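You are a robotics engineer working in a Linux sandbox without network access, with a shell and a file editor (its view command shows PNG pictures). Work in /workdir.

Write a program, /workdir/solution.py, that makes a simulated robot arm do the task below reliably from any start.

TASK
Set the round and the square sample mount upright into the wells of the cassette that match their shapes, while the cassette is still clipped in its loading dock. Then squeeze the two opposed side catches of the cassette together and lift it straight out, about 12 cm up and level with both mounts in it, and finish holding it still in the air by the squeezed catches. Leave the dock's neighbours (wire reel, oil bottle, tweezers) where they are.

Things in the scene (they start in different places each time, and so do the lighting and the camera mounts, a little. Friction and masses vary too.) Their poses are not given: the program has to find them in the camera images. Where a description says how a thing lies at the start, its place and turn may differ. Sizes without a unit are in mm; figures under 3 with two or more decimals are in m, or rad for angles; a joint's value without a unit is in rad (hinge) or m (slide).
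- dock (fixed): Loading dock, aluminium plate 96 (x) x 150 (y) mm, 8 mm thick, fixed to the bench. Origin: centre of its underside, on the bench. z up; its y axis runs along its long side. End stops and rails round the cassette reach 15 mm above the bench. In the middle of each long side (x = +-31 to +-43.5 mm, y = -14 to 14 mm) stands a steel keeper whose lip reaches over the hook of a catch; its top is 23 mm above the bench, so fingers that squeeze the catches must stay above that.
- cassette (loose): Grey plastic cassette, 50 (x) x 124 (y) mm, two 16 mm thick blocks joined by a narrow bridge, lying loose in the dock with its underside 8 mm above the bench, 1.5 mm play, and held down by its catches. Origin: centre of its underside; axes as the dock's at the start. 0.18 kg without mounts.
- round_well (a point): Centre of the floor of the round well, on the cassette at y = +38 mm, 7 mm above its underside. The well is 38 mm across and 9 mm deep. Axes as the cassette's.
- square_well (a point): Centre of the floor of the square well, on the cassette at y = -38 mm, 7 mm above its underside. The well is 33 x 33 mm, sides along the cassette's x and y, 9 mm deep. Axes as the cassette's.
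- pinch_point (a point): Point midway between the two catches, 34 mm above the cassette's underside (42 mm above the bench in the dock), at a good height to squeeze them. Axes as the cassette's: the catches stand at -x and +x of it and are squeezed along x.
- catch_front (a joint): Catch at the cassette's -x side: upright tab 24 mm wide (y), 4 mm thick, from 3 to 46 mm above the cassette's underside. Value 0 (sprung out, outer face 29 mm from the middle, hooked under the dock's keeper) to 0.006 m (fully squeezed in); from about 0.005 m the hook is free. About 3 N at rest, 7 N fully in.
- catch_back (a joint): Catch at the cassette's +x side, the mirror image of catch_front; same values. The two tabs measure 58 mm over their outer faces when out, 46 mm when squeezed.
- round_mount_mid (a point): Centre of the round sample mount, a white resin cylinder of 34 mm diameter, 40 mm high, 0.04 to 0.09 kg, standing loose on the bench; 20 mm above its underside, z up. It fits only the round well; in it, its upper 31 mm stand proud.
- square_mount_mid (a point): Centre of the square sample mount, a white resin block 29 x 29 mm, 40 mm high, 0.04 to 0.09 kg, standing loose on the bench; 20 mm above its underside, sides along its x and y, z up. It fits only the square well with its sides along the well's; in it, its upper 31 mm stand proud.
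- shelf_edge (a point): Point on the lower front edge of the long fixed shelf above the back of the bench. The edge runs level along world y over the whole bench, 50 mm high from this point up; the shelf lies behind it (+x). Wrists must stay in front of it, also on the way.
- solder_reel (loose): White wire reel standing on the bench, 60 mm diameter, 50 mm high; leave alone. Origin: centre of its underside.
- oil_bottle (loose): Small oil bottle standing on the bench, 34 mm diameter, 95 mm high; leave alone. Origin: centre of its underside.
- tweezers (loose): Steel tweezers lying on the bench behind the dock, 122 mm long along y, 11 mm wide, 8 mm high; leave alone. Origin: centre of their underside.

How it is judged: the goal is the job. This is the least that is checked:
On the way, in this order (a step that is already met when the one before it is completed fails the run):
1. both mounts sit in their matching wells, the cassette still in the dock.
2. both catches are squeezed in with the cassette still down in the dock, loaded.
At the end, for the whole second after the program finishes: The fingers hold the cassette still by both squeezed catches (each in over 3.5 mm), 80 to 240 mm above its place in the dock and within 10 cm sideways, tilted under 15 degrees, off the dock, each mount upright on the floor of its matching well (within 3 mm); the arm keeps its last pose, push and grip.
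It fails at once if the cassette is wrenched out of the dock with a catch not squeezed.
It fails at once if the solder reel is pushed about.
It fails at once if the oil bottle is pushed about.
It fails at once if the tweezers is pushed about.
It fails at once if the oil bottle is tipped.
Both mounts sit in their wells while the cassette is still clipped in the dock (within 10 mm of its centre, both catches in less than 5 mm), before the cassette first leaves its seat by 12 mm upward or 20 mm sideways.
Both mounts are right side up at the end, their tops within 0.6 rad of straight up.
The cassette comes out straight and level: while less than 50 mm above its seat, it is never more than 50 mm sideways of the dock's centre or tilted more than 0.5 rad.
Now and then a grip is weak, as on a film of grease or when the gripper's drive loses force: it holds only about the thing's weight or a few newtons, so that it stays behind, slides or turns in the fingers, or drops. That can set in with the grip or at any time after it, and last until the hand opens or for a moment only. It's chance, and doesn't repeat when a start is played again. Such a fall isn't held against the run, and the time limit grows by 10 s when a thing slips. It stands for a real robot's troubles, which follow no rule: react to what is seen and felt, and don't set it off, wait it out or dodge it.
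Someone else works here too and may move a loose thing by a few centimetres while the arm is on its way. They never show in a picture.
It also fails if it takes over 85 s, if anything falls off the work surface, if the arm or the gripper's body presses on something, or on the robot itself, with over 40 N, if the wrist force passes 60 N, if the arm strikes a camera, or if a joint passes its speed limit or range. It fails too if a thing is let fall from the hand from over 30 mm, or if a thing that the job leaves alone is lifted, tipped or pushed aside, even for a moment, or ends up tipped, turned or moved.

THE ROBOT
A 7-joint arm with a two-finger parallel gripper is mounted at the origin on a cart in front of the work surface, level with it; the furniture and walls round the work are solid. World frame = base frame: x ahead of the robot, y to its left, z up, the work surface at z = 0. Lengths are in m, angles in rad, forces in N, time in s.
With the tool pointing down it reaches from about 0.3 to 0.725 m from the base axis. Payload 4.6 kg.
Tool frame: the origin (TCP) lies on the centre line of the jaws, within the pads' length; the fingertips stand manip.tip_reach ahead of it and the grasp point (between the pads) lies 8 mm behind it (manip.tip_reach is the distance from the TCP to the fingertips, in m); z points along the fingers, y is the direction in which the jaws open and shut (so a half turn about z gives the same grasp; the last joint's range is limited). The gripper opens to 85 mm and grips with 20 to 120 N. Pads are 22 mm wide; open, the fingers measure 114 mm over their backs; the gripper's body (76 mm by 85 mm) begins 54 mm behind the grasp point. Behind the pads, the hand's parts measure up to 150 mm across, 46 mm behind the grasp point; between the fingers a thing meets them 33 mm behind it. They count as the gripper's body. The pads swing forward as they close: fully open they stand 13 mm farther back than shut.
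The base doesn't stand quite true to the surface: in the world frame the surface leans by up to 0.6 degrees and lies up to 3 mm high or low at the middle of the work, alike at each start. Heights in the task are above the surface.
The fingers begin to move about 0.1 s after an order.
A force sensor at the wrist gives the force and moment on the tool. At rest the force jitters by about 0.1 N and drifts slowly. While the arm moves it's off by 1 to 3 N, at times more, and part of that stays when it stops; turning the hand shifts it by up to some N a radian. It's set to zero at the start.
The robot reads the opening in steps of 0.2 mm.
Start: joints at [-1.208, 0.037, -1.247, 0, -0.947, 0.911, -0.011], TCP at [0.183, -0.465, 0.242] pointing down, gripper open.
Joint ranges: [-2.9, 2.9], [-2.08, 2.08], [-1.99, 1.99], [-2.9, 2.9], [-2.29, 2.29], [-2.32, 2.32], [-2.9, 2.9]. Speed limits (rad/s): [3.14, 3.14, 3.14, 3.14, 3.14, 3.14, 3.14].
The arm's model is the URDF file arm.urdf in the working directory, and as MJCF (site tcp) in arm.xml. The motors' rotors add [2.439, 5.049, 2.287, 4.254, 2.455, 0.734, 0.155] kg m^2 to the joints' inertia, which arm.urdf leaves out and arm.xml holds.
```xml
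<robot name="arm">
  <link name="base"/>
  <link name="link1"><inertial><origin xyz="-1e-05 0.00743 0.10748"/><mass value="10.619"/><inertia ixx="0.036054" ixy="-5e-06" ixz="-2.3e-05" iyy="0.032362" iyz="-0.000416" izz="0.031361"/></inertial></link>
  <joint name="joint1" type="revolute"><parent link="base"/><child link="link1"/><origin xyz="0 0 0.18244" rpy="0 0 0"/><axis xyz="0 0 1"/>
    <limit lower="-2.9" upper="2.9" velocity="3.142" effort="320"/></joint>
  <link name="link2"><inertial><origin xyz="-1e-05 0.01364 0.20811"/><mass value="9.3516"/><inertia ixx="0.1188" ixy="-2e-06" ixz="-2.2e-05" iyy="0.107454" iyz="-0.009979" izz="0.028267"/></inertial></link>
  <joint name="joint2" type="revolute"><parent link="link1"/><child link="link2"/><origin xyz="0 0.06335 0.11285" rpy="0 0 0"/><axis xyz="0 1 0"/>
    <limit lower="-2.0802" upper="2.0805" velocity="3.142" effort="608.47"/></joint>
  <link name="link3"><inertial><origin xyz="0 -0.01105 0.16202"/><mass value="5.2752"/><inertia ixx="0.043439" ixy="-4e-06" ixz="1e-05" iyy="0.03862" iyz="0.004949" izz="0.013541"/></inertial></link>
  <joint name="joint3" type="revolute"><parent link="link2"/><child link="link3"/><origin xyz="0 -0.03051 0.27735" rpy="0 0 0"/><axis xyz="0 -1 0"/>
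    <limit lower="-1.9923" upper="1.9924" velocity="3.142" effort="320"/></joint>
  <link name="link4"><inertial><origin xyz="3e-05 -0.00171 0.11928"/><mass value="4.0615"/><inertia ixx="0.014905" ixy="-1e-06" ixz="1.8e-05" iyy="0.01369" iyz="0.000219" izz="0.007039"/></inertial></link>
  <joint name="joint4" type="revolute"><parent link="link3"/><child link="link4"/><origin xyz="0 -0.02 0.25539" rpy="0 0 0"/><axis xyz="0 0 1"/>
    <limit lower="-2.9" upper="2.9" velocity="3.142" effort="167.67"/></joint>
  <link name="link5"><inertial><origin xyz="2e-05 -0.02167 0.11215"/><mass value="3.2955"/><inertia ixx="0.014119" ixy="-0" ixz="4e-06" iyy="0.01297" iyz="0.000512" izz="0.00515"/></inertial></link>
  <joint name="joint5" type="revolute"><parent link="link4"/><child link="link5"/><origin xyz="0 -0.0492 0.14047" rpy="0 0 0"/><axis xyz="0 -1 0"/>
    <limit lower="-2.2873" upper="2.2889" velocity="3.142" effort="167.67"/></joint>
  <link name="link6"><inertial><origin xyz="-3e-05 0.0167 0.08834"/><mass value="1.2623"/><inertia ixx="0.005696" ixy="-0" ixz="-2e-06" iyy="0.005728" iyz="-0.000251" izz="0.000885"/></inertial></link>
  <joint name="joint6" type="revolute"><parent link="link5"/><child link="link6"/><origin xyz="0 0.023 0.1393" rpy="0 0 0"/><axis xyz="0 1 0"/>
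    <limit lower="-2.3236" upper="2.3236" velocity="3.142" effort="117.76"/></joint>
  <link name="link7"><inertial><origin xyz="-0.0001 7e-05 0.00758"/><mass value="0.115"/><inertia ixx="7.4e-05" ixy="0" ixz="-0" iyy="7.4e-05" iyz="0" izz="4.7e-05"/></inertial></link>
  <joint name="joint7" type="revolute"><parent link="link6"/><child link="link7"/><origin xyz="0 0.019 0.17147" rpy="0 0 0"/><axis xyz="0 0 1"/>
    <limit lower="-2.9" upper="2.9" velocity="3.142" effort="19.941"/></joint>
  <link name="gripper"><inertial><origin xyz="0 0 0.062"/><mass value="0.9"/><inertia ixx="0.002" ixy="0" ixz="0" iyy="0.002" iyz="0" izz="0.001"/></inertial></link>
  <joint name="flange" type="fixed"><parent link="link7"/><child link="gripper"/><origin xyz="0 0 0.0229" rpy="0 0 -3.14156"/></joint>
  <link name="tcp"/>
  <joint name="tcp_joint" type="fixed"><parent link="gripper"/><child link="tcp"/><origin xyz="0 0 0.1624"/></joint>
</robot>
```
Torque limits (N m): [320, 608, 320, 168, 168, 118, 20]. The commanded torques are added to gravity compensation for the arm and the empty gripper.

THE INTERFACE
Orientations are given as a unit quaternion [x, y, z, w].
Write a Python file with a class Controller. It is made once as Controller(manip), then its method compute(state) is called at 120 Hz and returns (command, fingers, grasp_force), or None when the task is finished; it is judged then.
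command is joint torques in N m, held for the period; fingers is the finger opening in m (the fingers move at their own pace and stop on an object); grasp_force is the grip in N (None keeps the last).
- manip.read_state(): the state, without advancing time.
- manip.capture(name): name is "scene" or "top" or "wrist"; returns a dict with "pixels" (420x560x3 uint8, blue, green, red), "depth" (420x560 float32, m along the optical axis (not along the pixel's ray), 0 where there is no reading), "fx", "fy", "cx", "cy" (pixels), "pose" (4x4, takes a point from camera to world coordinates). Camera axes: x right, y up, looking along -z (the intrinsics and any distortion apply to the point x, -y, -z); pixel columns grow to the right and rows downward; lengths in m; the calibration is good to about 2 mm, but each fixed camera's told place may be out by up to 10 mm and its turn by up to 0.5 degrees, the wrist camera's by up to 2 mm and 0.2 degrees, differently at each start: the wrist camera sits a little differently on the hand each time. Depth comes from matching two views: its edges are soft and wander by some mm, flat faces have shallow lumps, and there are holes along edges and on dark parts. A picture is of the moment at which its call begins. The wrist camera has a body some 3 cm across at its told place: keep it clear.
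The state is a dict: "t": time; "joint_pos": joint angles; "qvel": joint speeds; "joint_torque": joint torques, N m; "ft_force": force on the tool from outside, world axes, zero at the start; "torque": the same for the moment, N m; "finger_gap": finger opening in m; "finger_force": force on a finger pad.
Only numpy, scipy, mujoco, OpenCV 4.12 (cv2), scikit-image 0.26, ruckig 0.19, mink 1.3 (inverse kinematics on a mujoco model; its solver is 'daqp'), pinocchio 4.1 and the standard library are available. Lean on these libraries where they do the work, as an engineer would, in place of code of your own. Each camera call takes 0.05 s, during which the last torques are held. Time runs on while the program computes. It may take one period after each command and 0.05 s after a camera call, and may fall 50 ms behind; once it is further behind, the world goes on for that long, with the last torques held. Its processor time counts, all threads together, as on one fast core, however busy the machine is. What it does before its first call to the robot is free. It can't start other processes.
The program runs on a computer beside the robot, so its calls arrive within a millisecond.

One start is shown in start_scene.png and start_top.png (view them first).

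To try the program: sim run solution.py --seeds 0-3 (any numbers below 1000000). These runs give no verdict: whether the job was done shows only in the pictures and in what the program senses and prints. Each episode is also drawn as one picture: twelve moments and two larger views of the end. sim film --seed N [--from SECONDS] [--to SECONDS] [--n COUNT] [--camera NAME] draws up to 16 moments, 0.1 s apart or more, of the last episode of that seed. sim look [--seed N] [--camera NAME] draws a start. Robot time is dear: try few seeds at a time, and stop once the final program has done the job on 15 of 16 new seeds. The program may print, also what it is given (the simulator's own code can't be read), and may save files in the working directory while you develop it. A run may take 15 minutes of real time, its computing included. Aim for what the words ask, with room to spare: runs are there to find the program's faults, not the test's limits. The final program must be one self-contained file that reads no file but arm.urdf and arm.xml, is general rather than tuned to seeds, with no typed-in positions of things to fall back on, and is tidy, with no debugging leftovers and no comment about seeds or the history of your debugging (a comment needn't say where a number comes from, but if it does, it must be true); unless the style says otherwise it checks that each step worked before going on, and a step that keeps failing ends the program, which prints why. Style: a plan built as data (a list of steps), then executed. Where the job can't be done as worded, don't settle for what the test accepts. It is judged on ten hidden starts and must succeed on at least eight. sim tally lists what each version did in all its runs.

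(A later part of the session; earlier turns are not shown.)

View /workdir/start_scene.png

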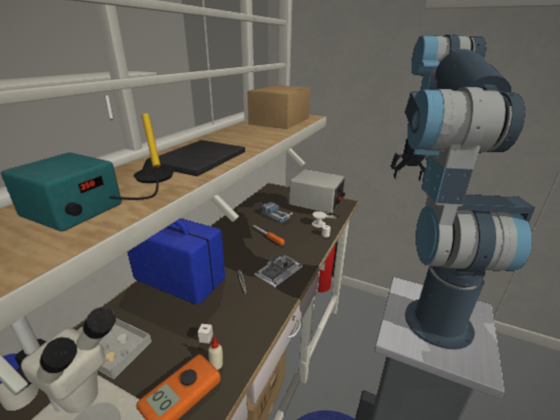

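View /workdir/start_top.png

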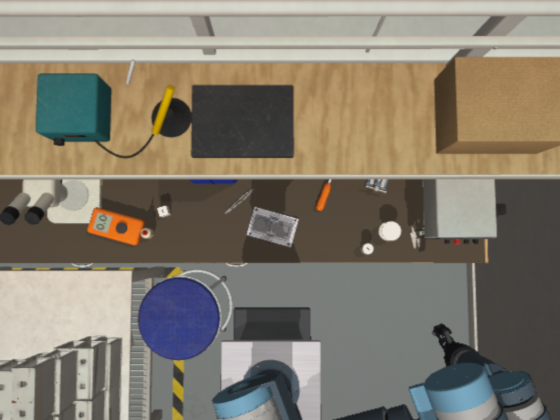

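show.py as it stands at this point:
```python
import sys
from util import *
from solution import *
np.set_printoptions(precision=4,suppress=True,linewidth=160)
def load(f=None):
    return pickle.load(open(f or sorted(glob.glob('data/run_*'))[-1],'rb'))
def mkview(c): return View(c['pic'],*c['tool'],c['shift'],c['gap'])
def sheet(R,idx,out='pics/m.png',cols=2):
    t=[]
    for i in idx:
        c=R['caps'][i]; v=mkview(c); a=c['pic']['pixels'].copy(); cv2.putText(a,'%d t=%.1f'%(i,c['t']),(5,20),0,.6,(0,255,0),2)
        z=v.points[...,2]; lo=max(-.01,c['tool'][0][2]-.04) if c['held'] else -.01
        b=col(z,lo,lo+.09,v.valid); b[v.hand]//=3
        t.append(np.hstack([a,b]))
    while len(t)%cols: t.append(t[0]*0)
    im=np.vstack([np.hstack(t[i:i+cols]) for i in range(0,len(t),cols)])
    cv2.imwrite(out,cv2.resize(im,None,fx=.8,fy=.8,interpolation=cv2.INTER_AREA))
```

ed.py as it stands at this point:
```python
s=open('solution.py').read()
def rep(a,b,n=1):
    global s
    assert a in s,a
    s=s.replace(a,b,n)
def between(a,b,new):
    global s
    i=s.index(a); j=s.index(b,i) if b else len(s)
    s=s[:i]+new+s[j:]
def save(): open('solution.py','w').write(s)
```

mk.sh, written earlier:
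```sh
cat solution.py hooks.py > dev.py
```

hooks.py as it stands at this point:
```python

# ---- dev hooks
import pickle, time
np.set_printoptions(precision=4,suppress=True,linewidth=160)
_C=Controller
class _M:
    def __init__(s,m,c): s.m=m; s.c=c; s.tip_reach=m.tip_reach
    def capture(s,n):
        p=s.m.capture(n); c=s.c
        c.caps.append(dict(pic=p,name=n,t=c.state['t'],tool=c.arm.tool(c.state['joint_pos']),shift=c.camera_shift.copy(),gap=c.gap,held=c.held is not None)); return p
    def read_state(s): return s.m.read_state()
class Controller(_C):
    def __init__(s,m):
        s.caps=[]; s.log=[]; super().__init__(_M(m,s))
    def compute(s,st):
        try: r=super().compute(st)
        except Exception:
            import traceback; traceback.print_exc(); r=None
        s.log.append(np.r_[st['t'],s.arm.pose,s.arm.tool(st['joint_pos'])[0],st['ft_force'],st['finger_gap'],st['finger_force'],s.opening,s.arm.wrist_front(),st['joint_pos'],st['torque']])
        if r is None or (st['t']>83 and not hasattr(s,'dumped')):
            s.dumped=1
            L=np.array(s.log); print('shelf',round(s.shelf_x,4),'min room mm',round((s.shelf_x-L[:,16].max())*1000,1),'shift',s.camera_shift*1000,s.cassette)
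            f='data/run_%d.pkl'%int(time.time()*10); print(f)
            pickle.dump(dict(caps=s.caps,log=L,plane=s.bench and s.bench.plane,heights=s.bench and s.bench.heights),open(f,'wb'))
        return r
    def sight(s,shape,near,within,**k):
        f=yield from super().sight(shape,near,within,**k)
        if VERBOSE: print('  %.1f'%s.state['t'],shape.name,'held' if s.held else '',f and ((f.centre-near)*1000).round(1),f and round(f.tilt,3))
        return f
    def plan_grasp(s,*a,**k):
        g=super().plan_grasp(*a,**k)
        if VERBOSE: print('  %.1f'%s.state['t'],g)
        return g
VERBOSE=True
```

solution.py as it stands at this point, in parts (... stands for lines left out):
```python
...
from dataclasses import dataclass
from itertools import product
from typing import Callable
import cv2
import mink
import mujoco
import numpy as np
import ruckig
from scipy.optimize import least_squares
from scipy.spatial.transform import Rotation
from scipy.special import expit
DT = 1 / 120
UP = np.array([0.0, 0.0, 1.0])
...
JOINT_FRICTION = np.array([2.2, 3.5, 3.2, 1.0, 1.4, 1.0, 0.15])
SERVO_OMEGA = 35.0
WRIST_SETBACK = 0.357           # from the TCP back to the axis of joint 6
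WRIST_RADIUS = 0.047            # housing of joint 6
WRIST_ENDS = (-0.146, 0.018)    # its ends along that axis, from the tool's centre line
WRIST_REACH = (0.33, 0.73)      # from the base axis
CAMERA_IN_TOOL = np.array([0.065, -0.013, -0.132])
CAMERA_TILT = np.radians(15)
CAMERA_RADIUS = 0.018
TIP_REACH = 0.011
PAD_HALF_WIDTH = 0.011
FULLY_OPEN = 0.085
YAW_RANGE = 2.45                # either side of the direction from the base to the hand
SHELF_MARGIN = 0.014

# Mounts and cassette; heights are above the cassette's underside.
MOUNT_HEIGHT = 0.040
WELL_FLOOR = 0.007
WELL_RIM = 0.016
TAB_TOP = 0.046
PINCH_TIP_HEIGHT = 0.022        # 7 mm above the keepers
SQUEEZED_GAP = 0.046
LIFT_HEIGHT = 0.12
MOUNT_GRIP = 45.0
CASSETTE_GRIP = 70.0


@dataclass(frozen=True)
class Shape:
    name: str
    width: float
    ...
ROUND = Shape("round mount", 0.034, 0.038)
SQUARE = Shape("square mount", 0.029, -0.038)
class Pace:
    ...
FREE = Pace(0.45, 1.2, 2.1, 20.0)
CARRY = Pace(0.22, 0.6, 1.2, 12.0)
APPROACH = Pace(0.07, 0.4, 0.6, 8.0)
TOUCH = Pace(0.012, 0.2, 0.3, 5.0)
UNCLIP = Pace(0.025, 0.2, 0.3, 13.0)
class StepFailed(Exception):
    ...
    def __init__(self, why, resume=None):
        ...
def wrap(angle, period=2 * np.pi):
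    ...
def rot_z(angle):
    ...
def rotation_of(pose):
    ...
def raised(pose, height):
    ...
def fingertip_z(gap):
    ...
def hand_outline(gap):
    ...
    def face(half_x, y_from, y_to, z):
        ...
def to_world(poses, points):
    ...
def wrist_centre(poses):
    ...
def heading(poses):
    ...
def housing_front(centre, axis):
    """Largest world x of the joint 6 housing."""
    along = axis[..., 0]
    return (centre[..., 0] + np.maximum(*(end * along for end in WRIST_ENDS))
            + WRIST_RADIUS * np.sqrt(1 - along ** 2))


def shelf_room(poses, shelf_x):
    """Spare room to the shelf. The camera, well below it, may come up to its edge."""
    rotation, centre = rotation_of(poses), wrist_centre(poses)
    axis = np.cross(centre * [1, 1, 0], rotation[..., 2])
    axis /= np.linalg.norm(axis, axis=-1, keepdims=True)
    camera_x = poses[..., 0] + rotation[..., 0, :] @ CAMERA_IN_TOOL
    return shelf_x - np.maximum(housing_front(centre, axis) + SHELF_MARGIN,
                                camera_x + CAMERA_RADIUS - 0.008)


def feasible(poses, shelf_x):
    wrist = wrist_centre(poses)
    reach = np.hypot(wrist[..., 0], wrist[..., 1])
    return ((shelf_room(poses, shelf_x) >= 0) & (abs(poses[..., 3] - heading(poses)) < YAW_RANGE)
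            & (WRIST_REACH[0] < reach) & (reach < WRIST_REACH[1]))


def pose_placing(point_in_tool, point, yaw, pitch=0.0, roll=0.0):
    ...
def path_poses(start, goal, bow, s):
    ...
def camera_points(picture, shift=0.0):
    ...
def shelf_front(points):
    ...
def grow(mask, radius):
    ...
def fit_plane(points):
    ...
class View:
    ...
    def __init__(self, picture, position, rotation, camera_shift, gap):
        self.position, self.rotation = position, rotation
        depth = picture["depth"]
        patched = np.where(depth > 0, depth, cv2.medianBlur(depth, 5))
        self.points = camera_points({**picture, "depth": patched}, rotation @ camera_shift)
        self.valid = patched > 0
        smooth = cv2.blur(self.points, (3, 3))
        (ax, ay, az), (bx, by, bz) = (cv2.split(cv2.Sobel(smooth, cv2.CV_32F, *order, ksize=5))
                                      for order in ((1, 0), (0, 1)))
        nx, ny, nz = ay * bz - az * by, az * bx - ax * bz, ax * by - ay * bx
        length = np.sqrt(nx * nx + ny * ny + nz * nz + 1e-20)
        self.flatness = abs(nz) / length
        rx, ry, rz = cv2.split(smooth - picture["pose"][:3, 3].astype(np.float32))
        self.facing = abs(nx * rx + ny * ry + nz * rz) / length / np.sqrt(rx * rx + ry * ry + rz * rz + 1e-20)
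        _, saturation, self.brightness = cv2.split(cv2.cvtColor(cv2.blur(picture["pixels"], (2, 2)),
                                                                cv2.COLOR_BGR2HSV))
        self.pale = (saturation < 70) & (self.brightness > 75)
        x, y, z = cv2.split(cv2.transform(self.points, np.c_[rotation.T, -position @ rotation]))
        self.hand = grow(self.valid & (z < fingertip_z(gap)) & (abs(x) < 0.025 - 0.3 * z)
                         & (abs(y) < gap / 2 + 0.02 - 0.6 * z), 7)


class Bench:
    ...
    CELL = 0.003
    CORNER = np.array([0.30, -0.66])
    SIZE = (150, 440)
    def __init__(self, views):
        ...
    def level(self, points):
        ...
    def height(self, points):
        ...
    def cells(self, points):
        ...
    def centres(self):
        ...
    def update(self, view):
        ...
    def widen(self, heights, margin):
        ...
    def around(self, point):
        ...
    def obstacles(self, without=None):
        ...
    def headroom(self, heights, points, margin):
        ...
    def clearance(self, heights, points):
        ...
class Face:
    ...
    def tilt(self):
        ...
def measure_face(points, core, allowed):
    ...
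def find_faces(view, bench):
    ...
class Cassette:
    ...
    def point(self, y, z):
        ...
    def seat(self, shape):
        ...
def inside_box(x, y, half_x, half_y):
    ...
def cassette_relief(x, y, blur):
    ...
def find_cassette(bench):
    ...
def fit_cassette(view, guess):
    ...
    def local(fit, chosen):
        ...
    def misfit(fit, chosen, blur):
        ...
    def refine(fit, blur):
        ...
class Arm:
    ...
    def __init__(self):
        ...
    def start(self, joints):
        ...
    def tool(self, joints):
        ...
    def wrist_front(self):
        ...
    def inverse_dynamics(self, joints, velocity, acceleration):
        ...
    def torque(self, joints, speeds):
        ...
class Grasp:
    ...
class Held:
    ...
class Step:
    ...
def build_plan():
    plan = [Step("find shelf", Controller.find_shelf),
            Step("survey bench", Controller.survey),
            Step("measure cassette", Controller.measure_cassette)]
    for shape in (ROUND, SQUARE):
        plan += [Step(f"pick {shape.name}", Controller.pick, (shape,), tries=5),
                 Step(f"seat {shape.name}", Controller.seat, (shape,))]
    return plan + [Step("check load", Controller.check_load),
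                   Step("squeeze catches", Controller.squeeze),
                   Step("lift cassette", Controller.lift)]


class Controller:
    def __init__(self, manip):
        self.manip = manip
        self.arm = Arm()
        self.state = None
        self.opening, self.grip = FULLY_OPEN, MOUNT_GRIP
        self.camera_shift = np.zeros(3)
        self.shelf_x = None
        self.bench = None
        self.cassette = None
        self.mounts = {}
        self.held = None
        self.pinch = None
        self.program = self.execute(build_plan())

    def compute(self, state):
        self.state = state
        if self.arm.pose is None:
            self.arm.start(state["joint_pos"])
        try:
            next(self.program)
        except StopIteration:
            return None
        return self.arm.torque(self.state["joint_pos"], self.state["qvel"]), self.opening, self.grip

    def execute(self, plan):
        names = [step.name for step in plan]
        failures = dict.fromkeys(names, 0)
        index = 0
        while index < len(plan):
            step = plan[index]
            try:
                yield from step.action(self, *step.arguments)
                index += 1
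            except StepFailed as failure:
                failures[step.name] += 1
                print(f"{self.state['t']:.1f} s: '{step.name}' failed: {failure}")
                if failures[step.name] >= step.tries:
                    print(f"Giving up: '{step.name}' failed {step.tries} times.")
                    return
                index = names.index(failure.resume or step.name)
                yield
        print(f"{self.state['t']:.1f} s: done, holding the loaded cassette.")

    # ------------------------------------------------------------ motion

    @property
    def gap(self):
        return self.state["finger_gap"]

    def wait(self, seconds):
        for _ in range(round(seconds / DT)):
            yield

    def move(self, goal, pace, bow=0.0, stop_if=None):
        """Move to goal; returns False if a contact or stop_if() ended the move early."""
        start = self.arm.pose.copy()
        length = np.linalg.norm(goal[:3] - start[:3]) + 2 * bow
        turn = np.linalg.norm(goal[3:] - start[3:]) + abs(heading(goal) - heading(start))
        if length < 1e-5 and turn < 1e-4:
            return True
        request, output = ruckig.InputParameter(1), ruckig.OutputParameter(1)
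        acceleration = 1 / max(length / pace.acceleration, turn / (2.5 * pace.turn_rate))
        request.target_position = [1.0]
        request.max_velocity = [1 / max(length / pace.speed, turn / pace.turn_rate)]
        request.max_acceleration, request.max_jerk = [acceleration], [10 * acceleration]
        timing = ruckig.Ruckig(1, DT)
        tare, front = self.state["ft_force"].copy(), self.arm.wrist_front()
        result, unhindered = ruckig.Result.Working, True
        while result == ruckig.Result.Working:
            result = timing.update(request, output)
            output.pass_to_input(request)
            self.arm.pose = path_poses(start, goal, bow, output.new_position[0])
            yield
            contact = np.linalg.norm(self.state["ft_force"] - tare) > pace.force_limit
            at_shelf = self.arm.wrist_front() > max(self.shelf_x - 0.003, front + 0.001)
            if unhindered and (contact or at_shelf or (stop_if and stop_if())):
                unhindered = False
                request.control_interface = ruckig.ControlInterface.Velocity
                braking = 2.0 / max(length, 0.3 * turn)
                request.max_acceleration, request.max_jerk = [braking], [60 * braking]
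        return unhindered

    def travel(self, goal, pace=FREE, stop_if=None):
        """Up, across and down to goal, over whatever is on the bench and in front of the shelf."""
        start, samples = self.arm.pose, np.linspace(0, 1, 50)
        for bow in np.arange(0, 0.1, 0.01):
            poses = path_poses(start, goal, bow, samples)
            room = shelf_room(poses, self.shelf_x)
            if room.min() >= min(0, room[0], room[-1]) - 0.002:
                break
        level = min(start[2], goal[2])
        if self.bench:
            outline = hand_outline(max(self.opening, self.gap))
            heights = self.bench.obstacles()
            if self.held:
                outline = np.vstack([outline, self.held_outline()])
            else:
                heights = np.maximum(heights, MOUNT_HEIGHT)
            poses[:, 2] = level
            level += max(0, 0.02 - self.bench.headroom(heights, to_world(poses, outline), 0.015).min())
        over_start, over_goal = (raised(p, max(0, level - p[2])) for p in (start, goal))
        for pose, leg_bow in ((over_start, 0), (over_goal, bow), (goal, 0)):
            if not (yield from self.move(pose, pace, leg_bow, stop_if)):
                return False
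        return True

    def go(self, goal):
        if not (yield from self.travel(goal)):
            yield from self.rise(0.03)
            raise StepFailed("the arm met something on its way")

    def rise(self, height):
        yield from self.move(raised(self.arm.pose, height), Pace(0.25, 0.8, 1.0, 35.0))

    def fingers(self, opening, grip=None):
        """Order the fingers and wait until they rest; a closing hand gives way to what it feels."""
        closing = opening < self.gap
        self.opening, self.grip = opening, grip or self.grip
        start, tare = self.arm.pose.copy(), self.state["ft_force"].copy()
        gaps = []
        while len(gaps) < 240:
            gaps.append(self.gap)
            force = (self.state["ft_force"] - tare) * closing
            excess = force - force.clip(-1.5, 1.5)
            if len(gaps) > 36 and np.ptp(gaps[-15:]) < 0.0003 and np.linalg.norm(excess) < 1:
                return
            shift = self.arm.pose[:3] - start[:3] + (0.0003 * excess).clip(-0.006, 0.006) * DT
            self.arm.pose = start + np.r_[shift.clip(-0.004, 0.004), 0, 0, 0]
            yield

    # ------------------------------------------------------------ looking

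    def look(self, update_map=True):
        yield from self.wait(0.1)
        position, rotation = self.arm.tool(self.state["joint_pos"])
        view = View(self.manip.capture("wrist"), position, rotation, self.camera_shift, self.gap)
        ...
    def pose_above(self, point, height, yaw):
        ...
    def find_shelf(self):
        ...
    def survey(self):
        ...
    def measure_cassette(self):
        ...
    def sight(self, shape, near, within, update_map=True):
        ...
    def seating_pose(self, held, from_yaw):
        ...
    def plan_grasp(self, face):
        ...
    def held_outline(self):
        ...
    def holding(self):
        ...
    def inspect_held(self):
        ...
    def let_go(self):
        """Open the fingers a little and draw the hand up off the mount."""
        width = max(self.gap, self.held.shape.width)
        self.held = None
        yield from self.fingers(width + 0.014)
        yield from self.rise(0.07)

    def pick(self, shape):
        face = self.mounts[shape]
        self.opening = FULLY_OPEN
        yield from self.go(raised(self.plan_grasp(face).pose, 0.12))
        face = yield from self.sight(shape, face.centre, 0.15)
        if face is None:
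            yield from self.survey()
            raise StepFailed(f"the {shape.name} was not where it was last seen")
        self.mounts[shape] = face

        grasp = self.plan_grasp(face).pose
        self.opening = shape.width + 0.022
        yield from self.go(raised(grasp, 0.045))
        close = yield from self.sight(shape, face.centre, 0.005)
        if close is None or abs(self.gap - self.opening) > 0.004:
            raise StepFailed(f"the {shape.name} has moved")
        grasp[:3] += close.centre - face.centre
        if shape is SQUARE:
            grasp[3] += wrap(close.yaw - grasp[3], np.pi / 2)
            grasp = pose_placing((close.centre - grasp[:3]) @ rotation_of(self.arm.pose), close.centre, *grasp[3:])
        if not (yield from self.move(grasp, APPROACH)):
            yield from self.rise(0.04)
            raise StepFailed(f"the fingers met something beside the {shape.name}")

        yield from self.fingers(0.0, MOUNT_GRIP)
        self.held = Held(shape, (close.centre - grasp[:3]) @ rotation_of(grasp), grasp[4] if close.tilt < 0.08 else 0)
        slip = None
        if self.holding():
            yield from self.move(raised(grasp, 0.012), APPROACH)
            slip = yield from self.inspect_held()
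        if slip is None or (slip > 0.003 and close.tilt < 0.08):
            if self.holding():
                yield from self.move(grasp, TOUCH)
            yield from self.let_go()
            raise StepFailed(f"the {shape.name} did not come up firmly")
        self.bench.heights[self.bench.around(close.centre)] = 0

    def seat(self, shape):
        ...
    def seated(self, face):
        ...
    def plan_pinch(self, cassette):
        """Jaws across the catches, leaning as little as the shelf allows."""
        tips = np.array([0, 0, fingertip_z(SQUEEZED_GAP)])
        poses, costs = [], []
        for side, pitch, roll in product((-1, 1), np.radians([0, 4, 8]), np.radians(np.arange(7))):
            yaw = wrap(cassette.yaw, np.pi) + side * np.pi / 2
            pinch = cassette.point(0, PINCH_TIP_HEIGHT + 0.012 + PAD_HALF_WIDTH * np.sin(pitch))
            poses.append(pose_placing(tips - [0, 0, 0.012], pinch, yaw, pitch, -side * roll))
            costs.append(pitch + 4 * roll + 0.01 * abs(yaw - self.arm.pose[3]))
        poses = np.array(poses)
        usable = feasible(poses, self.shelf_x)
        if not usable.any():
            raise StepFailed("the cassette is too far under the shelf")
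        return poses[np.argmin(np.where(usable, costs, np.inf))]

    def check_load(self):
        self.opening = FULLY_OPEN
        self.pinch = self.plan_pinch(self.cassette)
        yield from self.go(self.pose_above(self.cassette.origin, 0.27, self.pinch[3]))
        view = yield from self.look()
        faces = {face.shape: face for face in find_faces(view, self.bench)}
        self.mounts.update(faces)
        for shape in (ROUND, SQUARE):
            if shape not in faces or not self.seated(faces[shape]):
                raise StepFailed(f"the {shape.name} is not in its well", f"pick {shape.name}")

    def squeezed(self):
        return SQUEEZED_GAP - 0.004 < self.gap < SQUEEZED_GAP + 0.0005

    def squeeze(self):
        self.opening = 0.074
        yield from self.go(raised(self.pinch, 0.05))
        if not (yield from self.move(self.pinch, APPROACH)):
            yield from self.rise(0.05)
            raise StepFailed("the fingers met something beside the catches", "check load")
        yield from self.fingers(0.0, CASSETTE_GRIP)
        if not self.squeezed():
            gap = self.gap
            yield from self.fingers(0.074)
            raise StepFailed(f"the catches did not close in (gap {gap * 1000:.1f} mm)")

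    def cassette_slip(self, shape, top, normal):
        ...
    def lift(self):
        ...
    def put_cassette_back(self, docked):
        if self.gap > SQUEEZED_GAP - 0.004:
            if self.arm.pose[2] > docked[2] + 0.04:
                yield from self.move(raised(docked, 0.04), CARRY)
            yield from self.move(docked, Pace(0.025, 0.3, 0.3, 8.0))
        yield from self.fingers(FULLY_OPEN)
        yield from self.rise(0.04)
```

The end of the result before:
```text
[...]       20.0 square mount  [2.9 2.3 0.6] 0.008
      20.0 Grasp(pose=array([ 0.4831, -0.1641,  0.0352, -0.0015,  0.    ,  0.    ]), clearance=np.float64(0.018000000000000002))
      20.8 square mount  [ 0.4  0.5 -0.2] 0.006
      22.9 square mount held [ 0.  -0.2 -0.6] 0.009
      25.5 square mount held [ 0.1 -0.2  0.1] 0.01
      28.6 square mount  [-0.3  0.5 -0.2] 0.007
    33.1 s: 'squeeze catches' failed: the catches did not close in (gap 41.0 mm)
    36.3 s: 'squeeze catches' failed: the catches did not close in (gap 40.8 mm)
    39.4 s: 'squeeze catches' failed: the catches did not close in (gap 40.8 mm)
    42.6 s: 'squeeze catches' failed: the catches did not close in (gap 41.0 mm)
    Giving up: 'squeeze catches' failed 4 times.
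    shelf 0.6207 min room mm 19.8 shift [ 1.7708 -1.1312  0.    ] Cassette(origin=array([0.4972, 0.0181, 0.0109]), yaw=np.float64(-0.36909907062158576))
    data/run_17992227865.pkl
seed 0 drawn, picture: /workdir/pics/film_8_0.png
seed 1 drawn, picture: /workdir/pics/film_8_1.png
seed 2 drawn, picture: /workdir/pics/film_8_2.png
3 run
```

```bash
cd /workdir; sed -i "s/f='data\/run_%d.pkl'%int(time.time()\*10)/f='data\/run_%d_%d.pkl'%(time.time(),s.shelf_x*1e7%1000)/" hooks.py; python - <<'E'
from show import *
R=load('data/run_17992227865.pkl'); L=R['log']
t0=L[(L[:,15]==0)&(L[:,0]>29.5),0][0]
for r in L[(L[:,0]>t0-.1)&(L[:,0]<t0+2.6)][::6]: print(r[0].round(2),(r[1:4]*1000).round(2),((r[7:10]-r[1:4])*1000).round(2),r[10:13].round(1),r[13:15].round(4),r[24:27].round(2))
R=load('data/run_17992228019.pkl');  print([(i,round(c['t'],1)) for i,c in enumerate(R['caps'])]); sheet(R,[5,6,12,13,14,15,16,17])
E
```

View /workdir/pics/m.png

View /workdir/pics/film_8_1.png

```text
32.56 [551.11 -14.    39.48] [0.04 0.   0.15] [ 0.   0.  -0.5] [0.0741 0.    ] [ 0.   -0.01 -0.01]
32.61 [551.11 -14.    39.15] [ 0.06 -0.01  0.11] [ 0.1  0.  -0. ] [0.0741 0.    ] [ 0.   -0.02 -0.  ]
32.66 [551.11 -14.    39.13] [0.02 0.01 0.11] [-0.1 -0.1  0.2] [0.0741 0.    ] [ 0.  0. -0.]
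32.71 [551.11 -14.    39.13] [ 0.09 -0.02  0.16] [-0.2  0.1  0.2] [0.0741 0.    ] [-0.  0.  0.]
32.76 [551.11 -14.    39.13] [0.07 0.01 0.11] [-0.1  0.   0.1] [0.0735 0.    ] [-0.    0.01 -0.01]
32.81 [551.11 -14.    39.13] [0.09 0.01 0.14] [-0.   0.1  0. ] [0.0671 0.    ] [-0.   -0.01  0.  ]
32.86 [551.11 -14.    39.13] [ 0.05 -0.02  0.12] [-0.2 -0.2  0.1] [0.06 0.  ] [-0.01  0.    0.  ]
32.91 [551.1 -14.   39.2] [ 0.07 -0.02  0.05] [-0.2 -0.2  8.6] [0.0525 4.7667] [-0.03 -0.05 -0.03]
32.96 [551.09 -14.    39.37] [ 0.09 -0.04 -0.01] [-7.2 -2.1 48.7] [ 0.0449 27.239 ] [-0.29  0.79 -0.08]
33.01 [550.97 -14.    39.67] [ 0.2  -0.02  1.04] [-3.5  0.7 30.9] [ 0.042  67.0642] [ 0.13  0.5  -0.07]
33.06 [550.95 -14.    39.97] [ 0.28 -0.08  0.79] [-2.6  0.4 32.1] [ 0.042  67.5831] [ 0.15  0.43 -0.06]
33.11 [550.93 -14.    40.27] [ 0.27 -0.04  0.46] [-2.7  0.4 32. ] [ 0.042  67.5444] [ 0.13  0.43 -0.09]
33.16 [550.92 -14.    40.57] [ 0.3  -0.05  0.2 ] [-2.8  0.5 30.5] [ 0.042  67.2385] [ 0.14  0.44 -0.07]
33.21 [550.89 -14.    40.87] [ 0.35 -0.07 -0.04] [-3.6  0.5 25.7] [ 0.042  67.4598] [ 0.12  0.64 -0.07]
33.26 [550.87 -14.    41.17] [ 0.35 -0.05 -0.2 ] [-2.1  0.6 19.1] [ 0.0418 68.3418] [ 0.13  0.35 -0.06]
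33.31 [550.87 -14.    41.39] [ 0.32 -0.04 -0.33] [-1.   0.5 15. ] [ 0.0416 68.8274] [ 0.16  0.15 -0.07]
33.36 [550.87 -14.    41.56] [ 0.28 -0.06 -0.46] [-0.3  0.8 10.5] [ 0.0414 69.3604] [ 0.19 -0.03 -0.07]
33.41 [550.87 -14.    41.66] [ 0.32 -0.04 -0.47] [0.5 0.7 7.2] [ 0.0414 69.7461] [ 0.19 -0.18 -0.08]
33.46 [550.87 -14.    41.71] [ 0.31 -0.04 -0.43] [0.9 0.3 4. ] [ 0.0412 70.093 ] [ 0.1  -0.28 -0.04]
33.51 [550.87 -14.    41.73] [ 0.24 -0.03 -0.44] [1.1 0.  2.4] [ 0.0412 70.2855] [ 0.05 -0.3  -0.02]
33.56 [550.87 -14.    41.73] [ 0.15 -0.05 -0.39] [0.5 0.1 0.3] [ 0.0412 70.5186] [ 0.02 -0.22  0.01]
33.61 [550.87 -14.    41.73] [-0.05 -0.06 -0.38] [ 0.2 -0.  -0.5] [ 0.0412 70.5947] [ 0.01 -0.18 -0.01]
33.66 [550.87 -14.    41.73] [-0.25 -0.04 -0.43] [ 0.1 -0.3 -2.8] [0.0471 6.4949] [-0.06 -0.03  0.01]
33.71 [550.87 -14.    41.73] [-0.32 -0.01 -0.35] [-1.  -0.8 -2.2] [0.0543 1.6367] [-0.19  0.31 -0.  ]
33.76 [550.87 -14.    41.73] [-0.3  -0.02 -0.24] [-0.3  0.1 -0.1] [0.0616 0.    ] [-0.    0.03  0.  ]
33.81 [550.87 -14.    41.73] [-0.24 -0.04 -0.16] [ 0.2  0.  -0. ] [0.0687 0.    ] [-0.01  0.01 -0.  ]
33.86 [550.87 -14.    41.73] [-0.28 -0.05 -0.19] [-0.   0.2  0. ] [0.0737 0.    ] [ 0.01  0.   -0.01]
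33.91 [550.87 -14.    41.73] [-0.26 -0.04 -0.15] [-0.1  0.1  0.1] [0.0741 0.    ] [-0.01  0.   -0.01]
33.96 [550.87 -14.    41.73] [-0.28 -0.03 -0.15] [0.1 0.  0. ] [0.0741 0.    ] [-0.01 -0.01 -0.01]
34.01 [550.87 -14.    41.76] [-0.28 -0.03 -0.19] [-0.  -0.  -0.3] [0.0741 0.    ] [-0.01 -0.01  0.  ]
34.06 [550.87 -14.    42.58] [-0.33 -0.02 -0.4 ] [ 0.   0.1 -0.7] [0.0741 0.    ] [0.01 0.   0.03]
34.11 [550.87 -14.    45.61] [-0.23  0.   -0.71] [-0.4  0.2 -1.5] [0.0741 0.    ] [-0. -0. -0.]
34.16 [550.87 -14.    51.44] [-0.11 -0.05 -1.02] [-0.3  0.2 -1. ] [0.0741 0.    ] [ 0. -0.  0.]
34.21 [550.87 -14.    58.98] [-0.03 -0.05 -1.19] [-0.3 -0.5 -0.4] [0.0741 0.    ] [-0.01  0.01  0.  ]
34.26 [550.87 -14.    66.7 ] [-0.02 -0.05 -1.17] [-0.5 -0.1  1.2] [0.0741 0.    ] [-0.01 -0.   -0.  ]
34.31 [550.87 -14.    73.13] [ 0.01 -0.05 -0.88] [-0.6 -0.3  1. ] [0.0741 0.    ] [ 0.01  0.   -0.01]
34.36 [550.87 -14.    76.91] [-0.   -0.06 -0.41] [ 0.3 -0.5  1.5] [0.0741 0.    ] [-0.02 -0.02 -0.  ]
34.41 [550.87 -14.    78.17] [-0.01 -0.02 -0.14] [-0.4  0.4  0.5] [0.0741 0.    ] [-0.    0.   -0.01]
34.46 [550.87 -14.    78.28] [-0.07 -0.01 -0.11] [-0.4  0.1  0. ] [0.0741 0.    ] [-0.02  0.02 -0.01]
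34.51 [550.88 -14.    78.68] [-0.05  0.02 -0.33] [ 0.1  0.4 -0.7] [0.0741 0.    ] [-0.    0.02 -0.02]
34.56 [550.92 -14.    80.7 ] [ 0.03 -0.02 -0.44] [ 0.4  0.5 -0.3] [0.0741 0.    ] [-0.01  0.   -0.  ]
34.61 [550.99 -14.    84.05] [-0.    0.01 -0.51] [-0.   0.1  0.3] [0.0741 0.    ] [ 0.01 -0.01 -0.01]
34.66 [551.06 -14.    87.25] [ 0.06  0.01 -0.35] [0.3 0.2 0.5] [0.0741 0.    ] [ 0.   -0.01  0.01]
34.71 [551.1 -14.   88.9] [ 0.05 -0.   -0.08] [-0.2 -0.4  0.5] [0.0741 0.    ] [ 0.01 -0.01 -0.  ]
34.76 [551.11 -14.    89.13] [ 0.   -0.   -0.05] [-0.2 -0.2 -0.6] [0.0741 0.    ] [0.01 0.01 0.  ]
34.81 [551.11 -14.    89.05] [0.   0.03 0.03] [ 0.2  0.2 -0.3] [0.0741 0.    ] [0.02 0.01 0.02]
34.86 [551.11 -14.    88.46] [-0.05  0.04  0.43] [ 0.3 -0.1  0.3] [0.0741 0.    ] [ 0.01 -0.01 -0.01]
34.91 [551.11 -14.    86.96] [-0.11  0.03  0.61] [ 0.4 -0.1  0.5] [0.0741 0.    ] [-0.01 -0.01 -0.  ]
34.96 [551.11 -14.    84.47] [-0.13  0.02  0.59] [ 0.1 -0.3  0.7] [0.0741 0.    ] [ 0.01 -0.01 -0.  ]
35.01 [551.11 -14.    81.24] [-0.08  0.01  0.67] [-0.6 -0.7  0.4] [0.0741 0.    ] [-0.01  0.01 -0.  ]
35.06 [551.11 -14.    77.75] [-0.04  0.01  0.65] [ 0.5  0.2 -0.2] [0.0741 0.    ] [-0.    0.01 -0.01]
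35.11 [551.11 -14.    74.25] [ 0.05 -0.    0.66] [0.2 0.2 0.5] [0.0741 0.    ] [ 0.01 -0.    0.01]
35.16 [551.11 -14.    70.75] [-0.02  0.02  0.58] [-0.  -0.7  0.2] [0.0741 0.    ] [ 0.01 -0.01  0.01]
35.21 [551.11 -14.    67.25] [-0.01  0.01  0.6 ] [-0.2  0.  -0.1] [0.0741 0.    ] [-0.    0.    0.01]
[(0, 0.0), (1, 1.5), (2, 2.5), (3, 3.8), (4, 5.1), (5, 7.0), (6, 9.2), (7, 10.7), (8, 11.5), (9, 13.6), (10, 17.2), (11, 20.2), (12, 21.4), (13, 22.2), (14, 24.4), (15, 27.6), (16, 30.6), (17, 32.1), (18, 33.0), (19, 33.7), (20, 35.9), (21, 37.5), (22, 40.5), (23, 41.7), (24, 42.6), (25, 43.3), (26, 45.5), (27, 47.1), (28, 50.1), (29, 51.3), (30, 52.2), (31, 53.0), (32, 55.2), (33, 56.7), (34, 59.7), (35, 60.9)]
```

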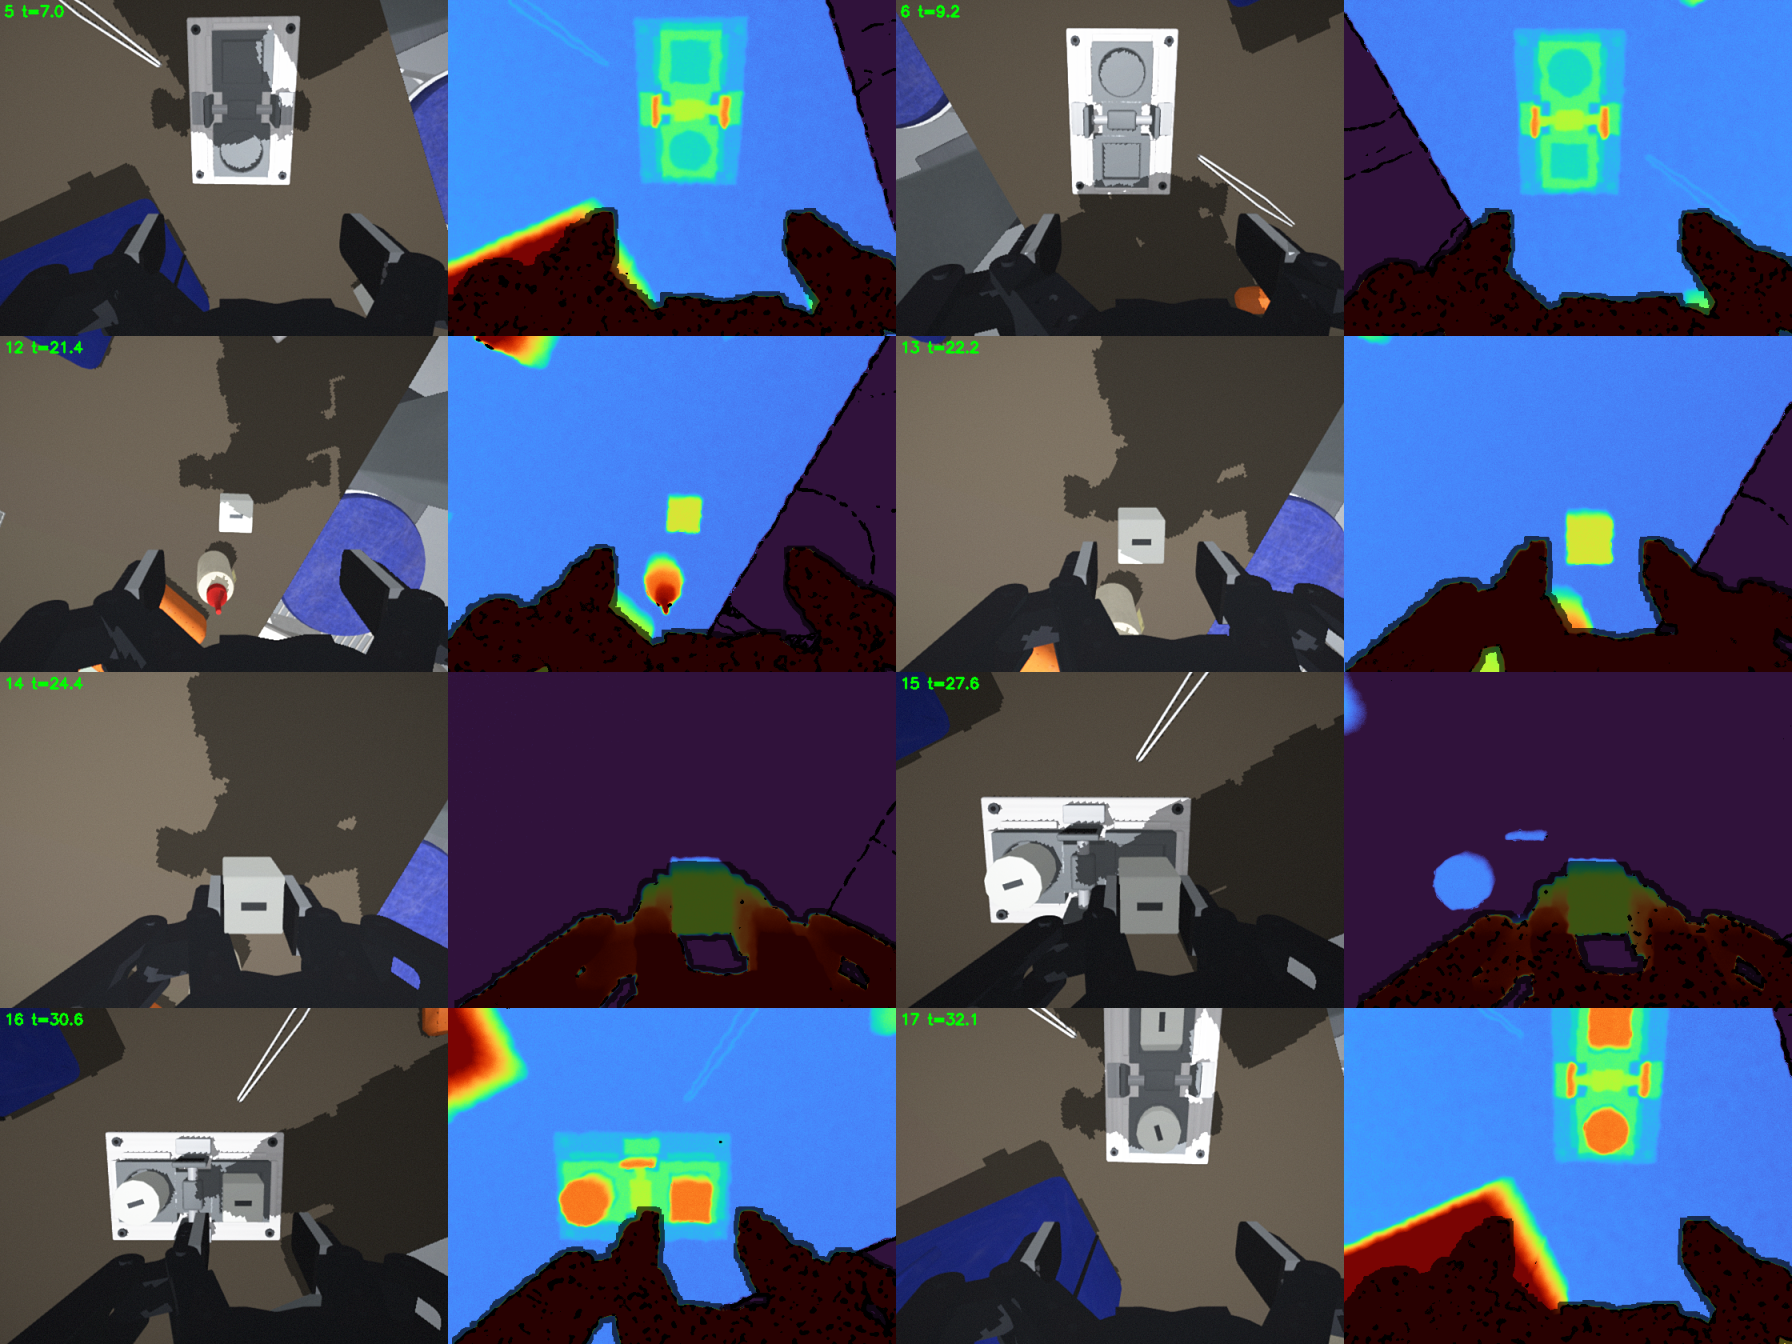

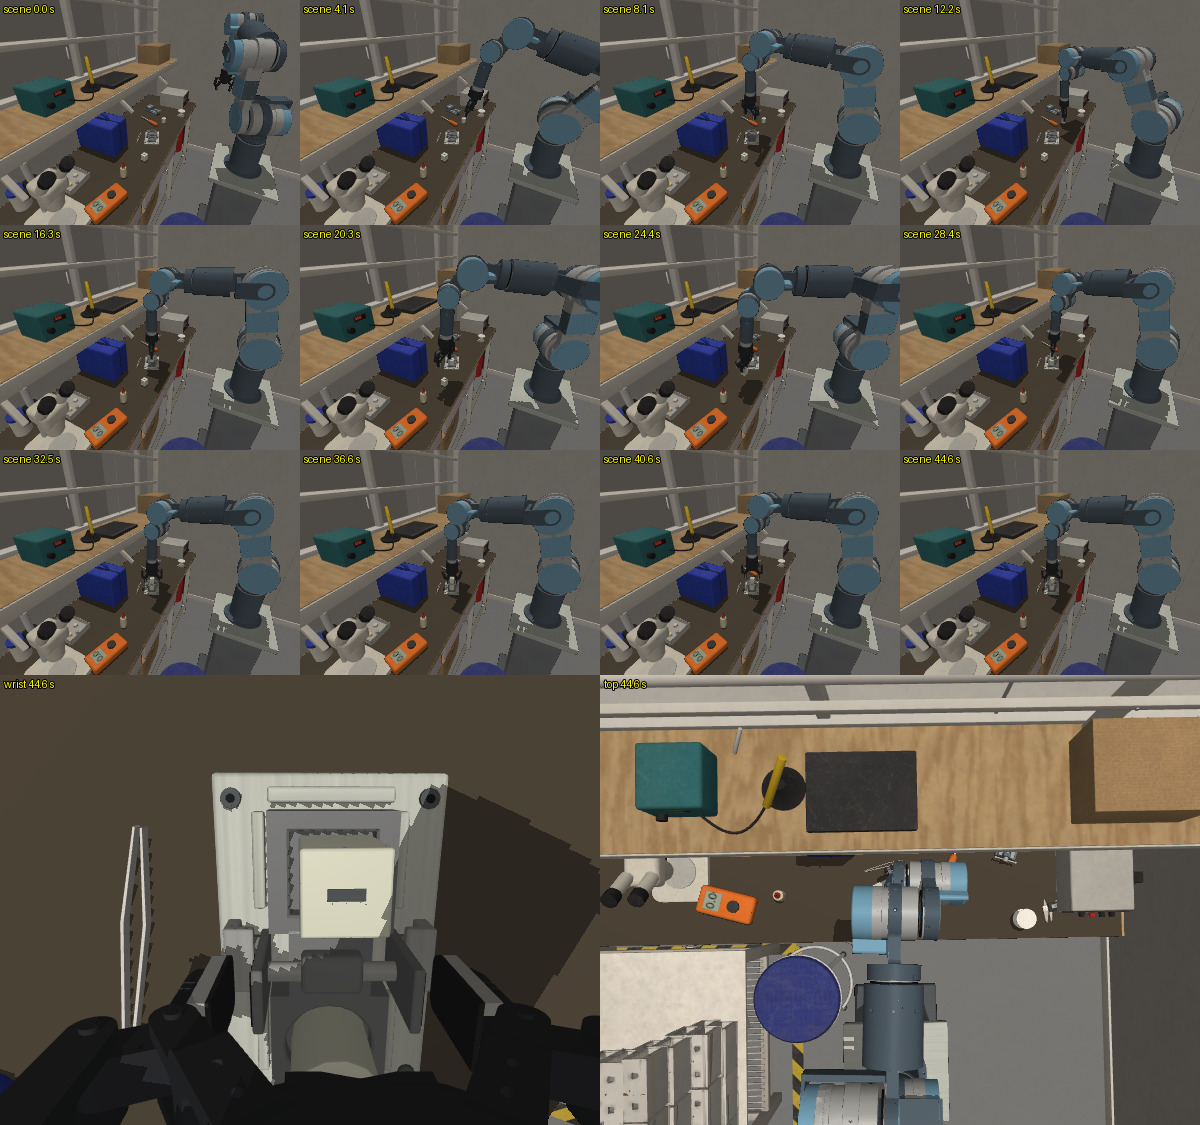

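```bash
cd /workdir; python - <<'E'
from ed import *
between('def shelf_room','def feasible','''def shelf_room(poses, shelf_x):
    """Spare room to the shelf. The hand, well below it, may pass its edge by a little."""
    rotation, centre = rotation_of(poses), wrist_centre(poses)
    axis = np.cross(centre * [1, 1, 0], rotation[..., 2])
    axis /= np.linalg.norm(axis, axis=-1, keepdims=True)
    hand_front = poses[..., 0] + (rotation[..., 0, :] @ HAND_EXTREMES.T).max(-1) + CAMERA_RADIUS
    return shelf_x - np.maximum(housing_front(centre, axis) + SHELF_MARGIN, hand_front - 0.014)


''')
rep('TIP_REACH = 0.011','''HAND_EXTREMES = np.array([CAMERA_IN_TOOL, [0, 0.057, -0.06], [0, -0.057, -0.06]])
TIP_REACH = 0.011''')
rep('MOUNT_GRIP = 45.0','MOUNT_GRIP = 35.0'); rep('CASSETTE_GRIP = 70.0','CASSETTE_GRIP = 45.0')
rep('SQUEEZED_GAP = 0.046','CATCH_SPAN = 0.058\nSQUEEZED_GAP = 0.046')
rep('self.brightness > 75','self.brightness > 65')
between("    def fingers(self","    # ------------------------------------------------------------ looking",'''    def open_fingers(self, opening):
        self.opening = opening
        for _ in range(round(1.5 / DT)):
            yield
            if self.gap > opening - 0.002:
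                return

    def close_fingers(self, width, grip, closing_speed):
        """Close slowly onto a thing; the hand gives way as the pads swing forward on it."""
        start, tare = self.arm.pose.copy(), self.state["ft_force"].copy()
        self.opening, self.grip = min(self.gap, width + 0.006), grip
        gaps = []
        while len(gaps) < 3 / DT:
            gaps.append(self.gap)
            force = self.state["ft_force"] - tare
            excess = force - force.clip(-1.5, 1.5)
            if self.opening == 0 and np.ptp(gaps[-20:]) < 0.0003 and np.linalg.norm(excess) < 1:
                return
            if self.gap < width + 0.012:
                self.opening -= closing_speed * DT
            if self.opening < self.gap - 0.009 and self.gap < width + 0.003:
                self.opening = 0.0
            shift = self.arm.pose[:3] - start[:3] + (0.0004 * excess).clip(-0.008, 0.008) * DT
            self.arm.pose = start + np.r_[shift.clip(-0.006, 0.006), 0, 0, 0]
            self.opening = max(self.opening, 0.0)
            yield

''')
rep("self.fingers(width + 0.014)","self.open_fingers(width + 0.014)")
rep("self.fingers(0.0, MOUNT_GRIP)","self.close_fingers(shape.width, MOUNT_GRIP, 0.03)")
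rep("self.fingers(0.0, CASSETTE_GRIP)","self.close_fingers(CATCH_SPAN, CASSETTE_GRIP, 0.018)")
rep("self.fingers(0.074)","self.open_fingers(0.074)")
rep("self.fingers(FULLY_OPEN)","self.open_fingers(0.074)")
rep("return SQUEEZED_GAP - 0.004 < self.gap < SQUEEZED_GAP + 0.0005","return SQUEEZED_GAP - 0.008 < self.gap < SQUEEZED_GAP + 0.0005")
rep("if self.gap > SQUEEZED_GAP - 0.004","if self.gap > SQUEEZED_GAP - 0.008")
rep("fingertip_z(SQUEEZED_GAP)","fingertip_z(CATCH_SPAN)")
rep("self.pose_above(self.cassette.origin, 0.27, self.pinch[3])","self.pose_above(self.cassette.origin + rot_z(self.pinch[3]) @ [0.045, 0, 0], 0.27, self.pinch[3])")
save()
E
sh mk.sh; sim run dev.py --seeds 0; sim run dev.py --seeds 11-12
```

```text
seed 0: ran (40.12 s)
  peaks (forces smoothed over 0.04 s; joint_speed as a share of its limit): {'wrist_N': 14.39, 'joint_speed': 0.69}
  printed:
      9.3 Grasp(pose=array([ 0.454 , -0.2595,  0.0353,  0.    ,  0.0873,  0.    ]), clearance=np.float64(0.018000000000000002))
      10.8 round mount  [2.7 0.7 0.3] 0.012
      10.8 Grasp(pose=array([ 0.4567, -0.2588,  0.0356,  0.    ,  0.0873,  0.    ]), clearance=np.float64(0.018000000000000002))
      11.5 round mount  [-0.4  0.4 -0.1] 0.008
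      13.8 round mount held [-0.3 -0.3 -0.4] 0.01
      17.4 round mount held [-0.  -0.2  0.1] 0.01
      20.3 round mount  [ 0.4 -0.3  0. ] 0.012
      20.3 Grasp(pose=array([ 0.4889,  0.3093,  0.0344, -1.086 ,  0.0873,  0.    ]), clearance=np.float64(0.009000000000000001))
      21.5 square mount  [2.2 1.3 0.4] 0.013
      21.5 Grasp(pose=array([ 0.4911,  0.3106,  0.0348, -1.1332,  0.0873,  0.    ]), clearance=np.float64(0.009000000000000001))
      22.2 square mount  [ 0.1 -0.1 -0.1] 0.011
      24.5 square mount held [-0.8 -0.7 -0.4] 0.009
      27.7 square mount held [-0.5 -0.5  0.1] 0.008
      30.6 square mount  [ 0.4 -0.4 -0. ] 0.013
      36.1 square mount  [-0.3  0.1 -0.1] 0.01
      37.2 square mount  [-0.3  0.  -0.1] 0.008
      38.3 square mount  [-0.2  0.  -0. ] 0.006
      38.8 square mount  [-0.1  0.   0.1] 0.009
    38.8 s: done, holding the loaded cassette.
    shelf 0.6206 min room mm 14.6 shift [ 1.3504 -0.9157  0.    ] Cassette(origin=array([0.5398, 0.0704, 0.0114]), yaw=np.float64(-0.43111419495591274))
    data/run_1799222884_607.pkl
seed 0 drawn, picture: /workdir/pics/film_9_0.png
1 run
seed 11: ran (41.74 s)
  peaks (forces smoothed over 0.04 s; joint_speed as a share of its limit): {'wrist_N': 14.88, 'joint_speed': 0.67}
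  printed:
      9.4 Grasp(pose=array([ 0.4666, -0.3161,  0.0353,  0.    ,  0.    ,  0.    ]), clearance=np.float64(0.018000000000000002))
      10.8 round mount  [3.2 1.7 0.2] 0.012
      10.8 Grasp(pose=array([ 0.4698, -0.3145,  0.0355,  0.    ,  0.    ,  0.    ]), clearance=np.float64(0.018000000000000002))
      11.6 round mount  [-0.2 -0.1 -0.4] 0.007
      13.9 round mount held [-0.2  0.4 -0.5] 0.005
      17.2 round mount held [0.1 0.3 0.1] 0.007
      20.4 round mount  [ 0.3  0.2 -0.3] 0.009
      20.4 Grasp(pose=array([ 0.4489,  0.3806,  0.0335, -0.3344,  0.    ,  0.    ]), clearance=np.float64(0.003))
      22.1 square mount  [3.7 2.1 0.3] 0.011
      22.1 Grasp(pose=array([ 0.4526,  0.3827,  0.0338, -0.2567,  0.    ,  0.    ]), clearance=np.float64(0.003))
      22.9 square mount  [-0.5  0.3 -0.4] 0.007
      25.1 square mount held [ 0.2  0.  -0.5] 0.007
      29.3 square mount held [0.3 0.2 0.1] 0.005
      32.2 square mount  [-0.2  0.5 -0.3] 0.009
      37.8 round mount  [-0.1  0.4 -0.6] 0.011
      38.8 round mount  [ 0.   0.2 -0.6] 0.01
      39.9 round mount  [-0.1  0.4 -0.5] 0.011
      40.4 round mount  [ 0.1  0.4 -0.5] 0.009
    40.4 s: done, holding the loaded cassette.
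    shelf 0.6204 min room mm 35.8 shift [ 1.8936 -1.4559  0.    ] Cassette(origin=array([ 0.5149, -0.0461,  0.0114]), yaw=np.float64(-0.42487427397698707))
    data/run_1799222923_62.pkl
seed 12: ran (27.82 s)
  peaks (forces smoothed over 0.04 s; joint_speed as a share of its limit): {'wrist_N': 11.86, 'joint_speed': 0.67}
  printed:
      9.2 Grasp(pose=array([ 0.4893, -0.2349,  0.0347,  0.    ,  0.    ,  0.    ]), clearance=np.float64(0.018000000000000002))
      10.7 round mount  [ 0.7 -0.1  0.3] 0.007
      10.7 Grasp(pose=array([ 0.4899, -0.235 ,  0.035 ,  0.    ,  0.    ,  0.    ]), clearance=np.float64(0.018000000000000002))
      11.5 round mount  [0.1 0.2 0.2] 0.014
      13.8 round mount held [ 0.2 -0.3 -6.4] 0.006
    15.2 s: 'pick round mount' failed: the round mount did not come up firmly
      15.2 Grasp(pose=array([ 0.4899, -0.235 ,  0.035 ,  0.    ,  0.    ,  0.    ]), clearance=np.float64(0.018000000000000002))
      15.9 round mount  [0.4 0.6 0. ] 0.011
      15.9 Grasp(pose=array([ 0.4903, -0.2344,  0.0351,  0.    ,  0.    ,  0.    ]), clearance=np.float64(0.018000000000000002))
      16.7 round mount  [ 0.  -0.1  0.2] 0.011
      18.9 round mount held [ 0.  -0.2 -0.2] 0.008
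      22.6 round mount held [-0.  -0.3  0.1] 0.005
      25.4 round mount  [0.1 0.1 0.2] 0.021
      25.4 Grasp(pose=array([0.5581, 0.33  , 0.0346, 0.0921, 0.2618, 0.    ]), clearance=np.float64(0.003))
      26.5 square mount  [0.9 1.  0.2] 0.008
    26.5 s: 'pick square mount' failed: there is no room to grasp the square mount
    26.5 s: 'pick square mount' failed: there is no room to grasp the square mount
    26.5 s: 'pick square mount' failed: there is no room to grasp the square mount
    26.5 s: 'pick square mount' failed: there is no room to grasp the square mount
    26.5 s: 'pick square mount' failed: there is no room to grasp the square mount
    Giving up: 'pick square mount' failed 5 times.
    shelf 0.6221 min room mm 32.9 shift [-0.0428 -0.2092  0.    ] Cassette(origin=array([0.4867, 0.1023, 0.0105]), yaw=np.float64(-0.33442345649229654))
    data/run_1799222911_315.pkl
seed 11 drawn, picture: /workdir/pics/film_11_11.png
seed 12 drawn, picture: /workdir/pics/film_11_12.png
2 run
```

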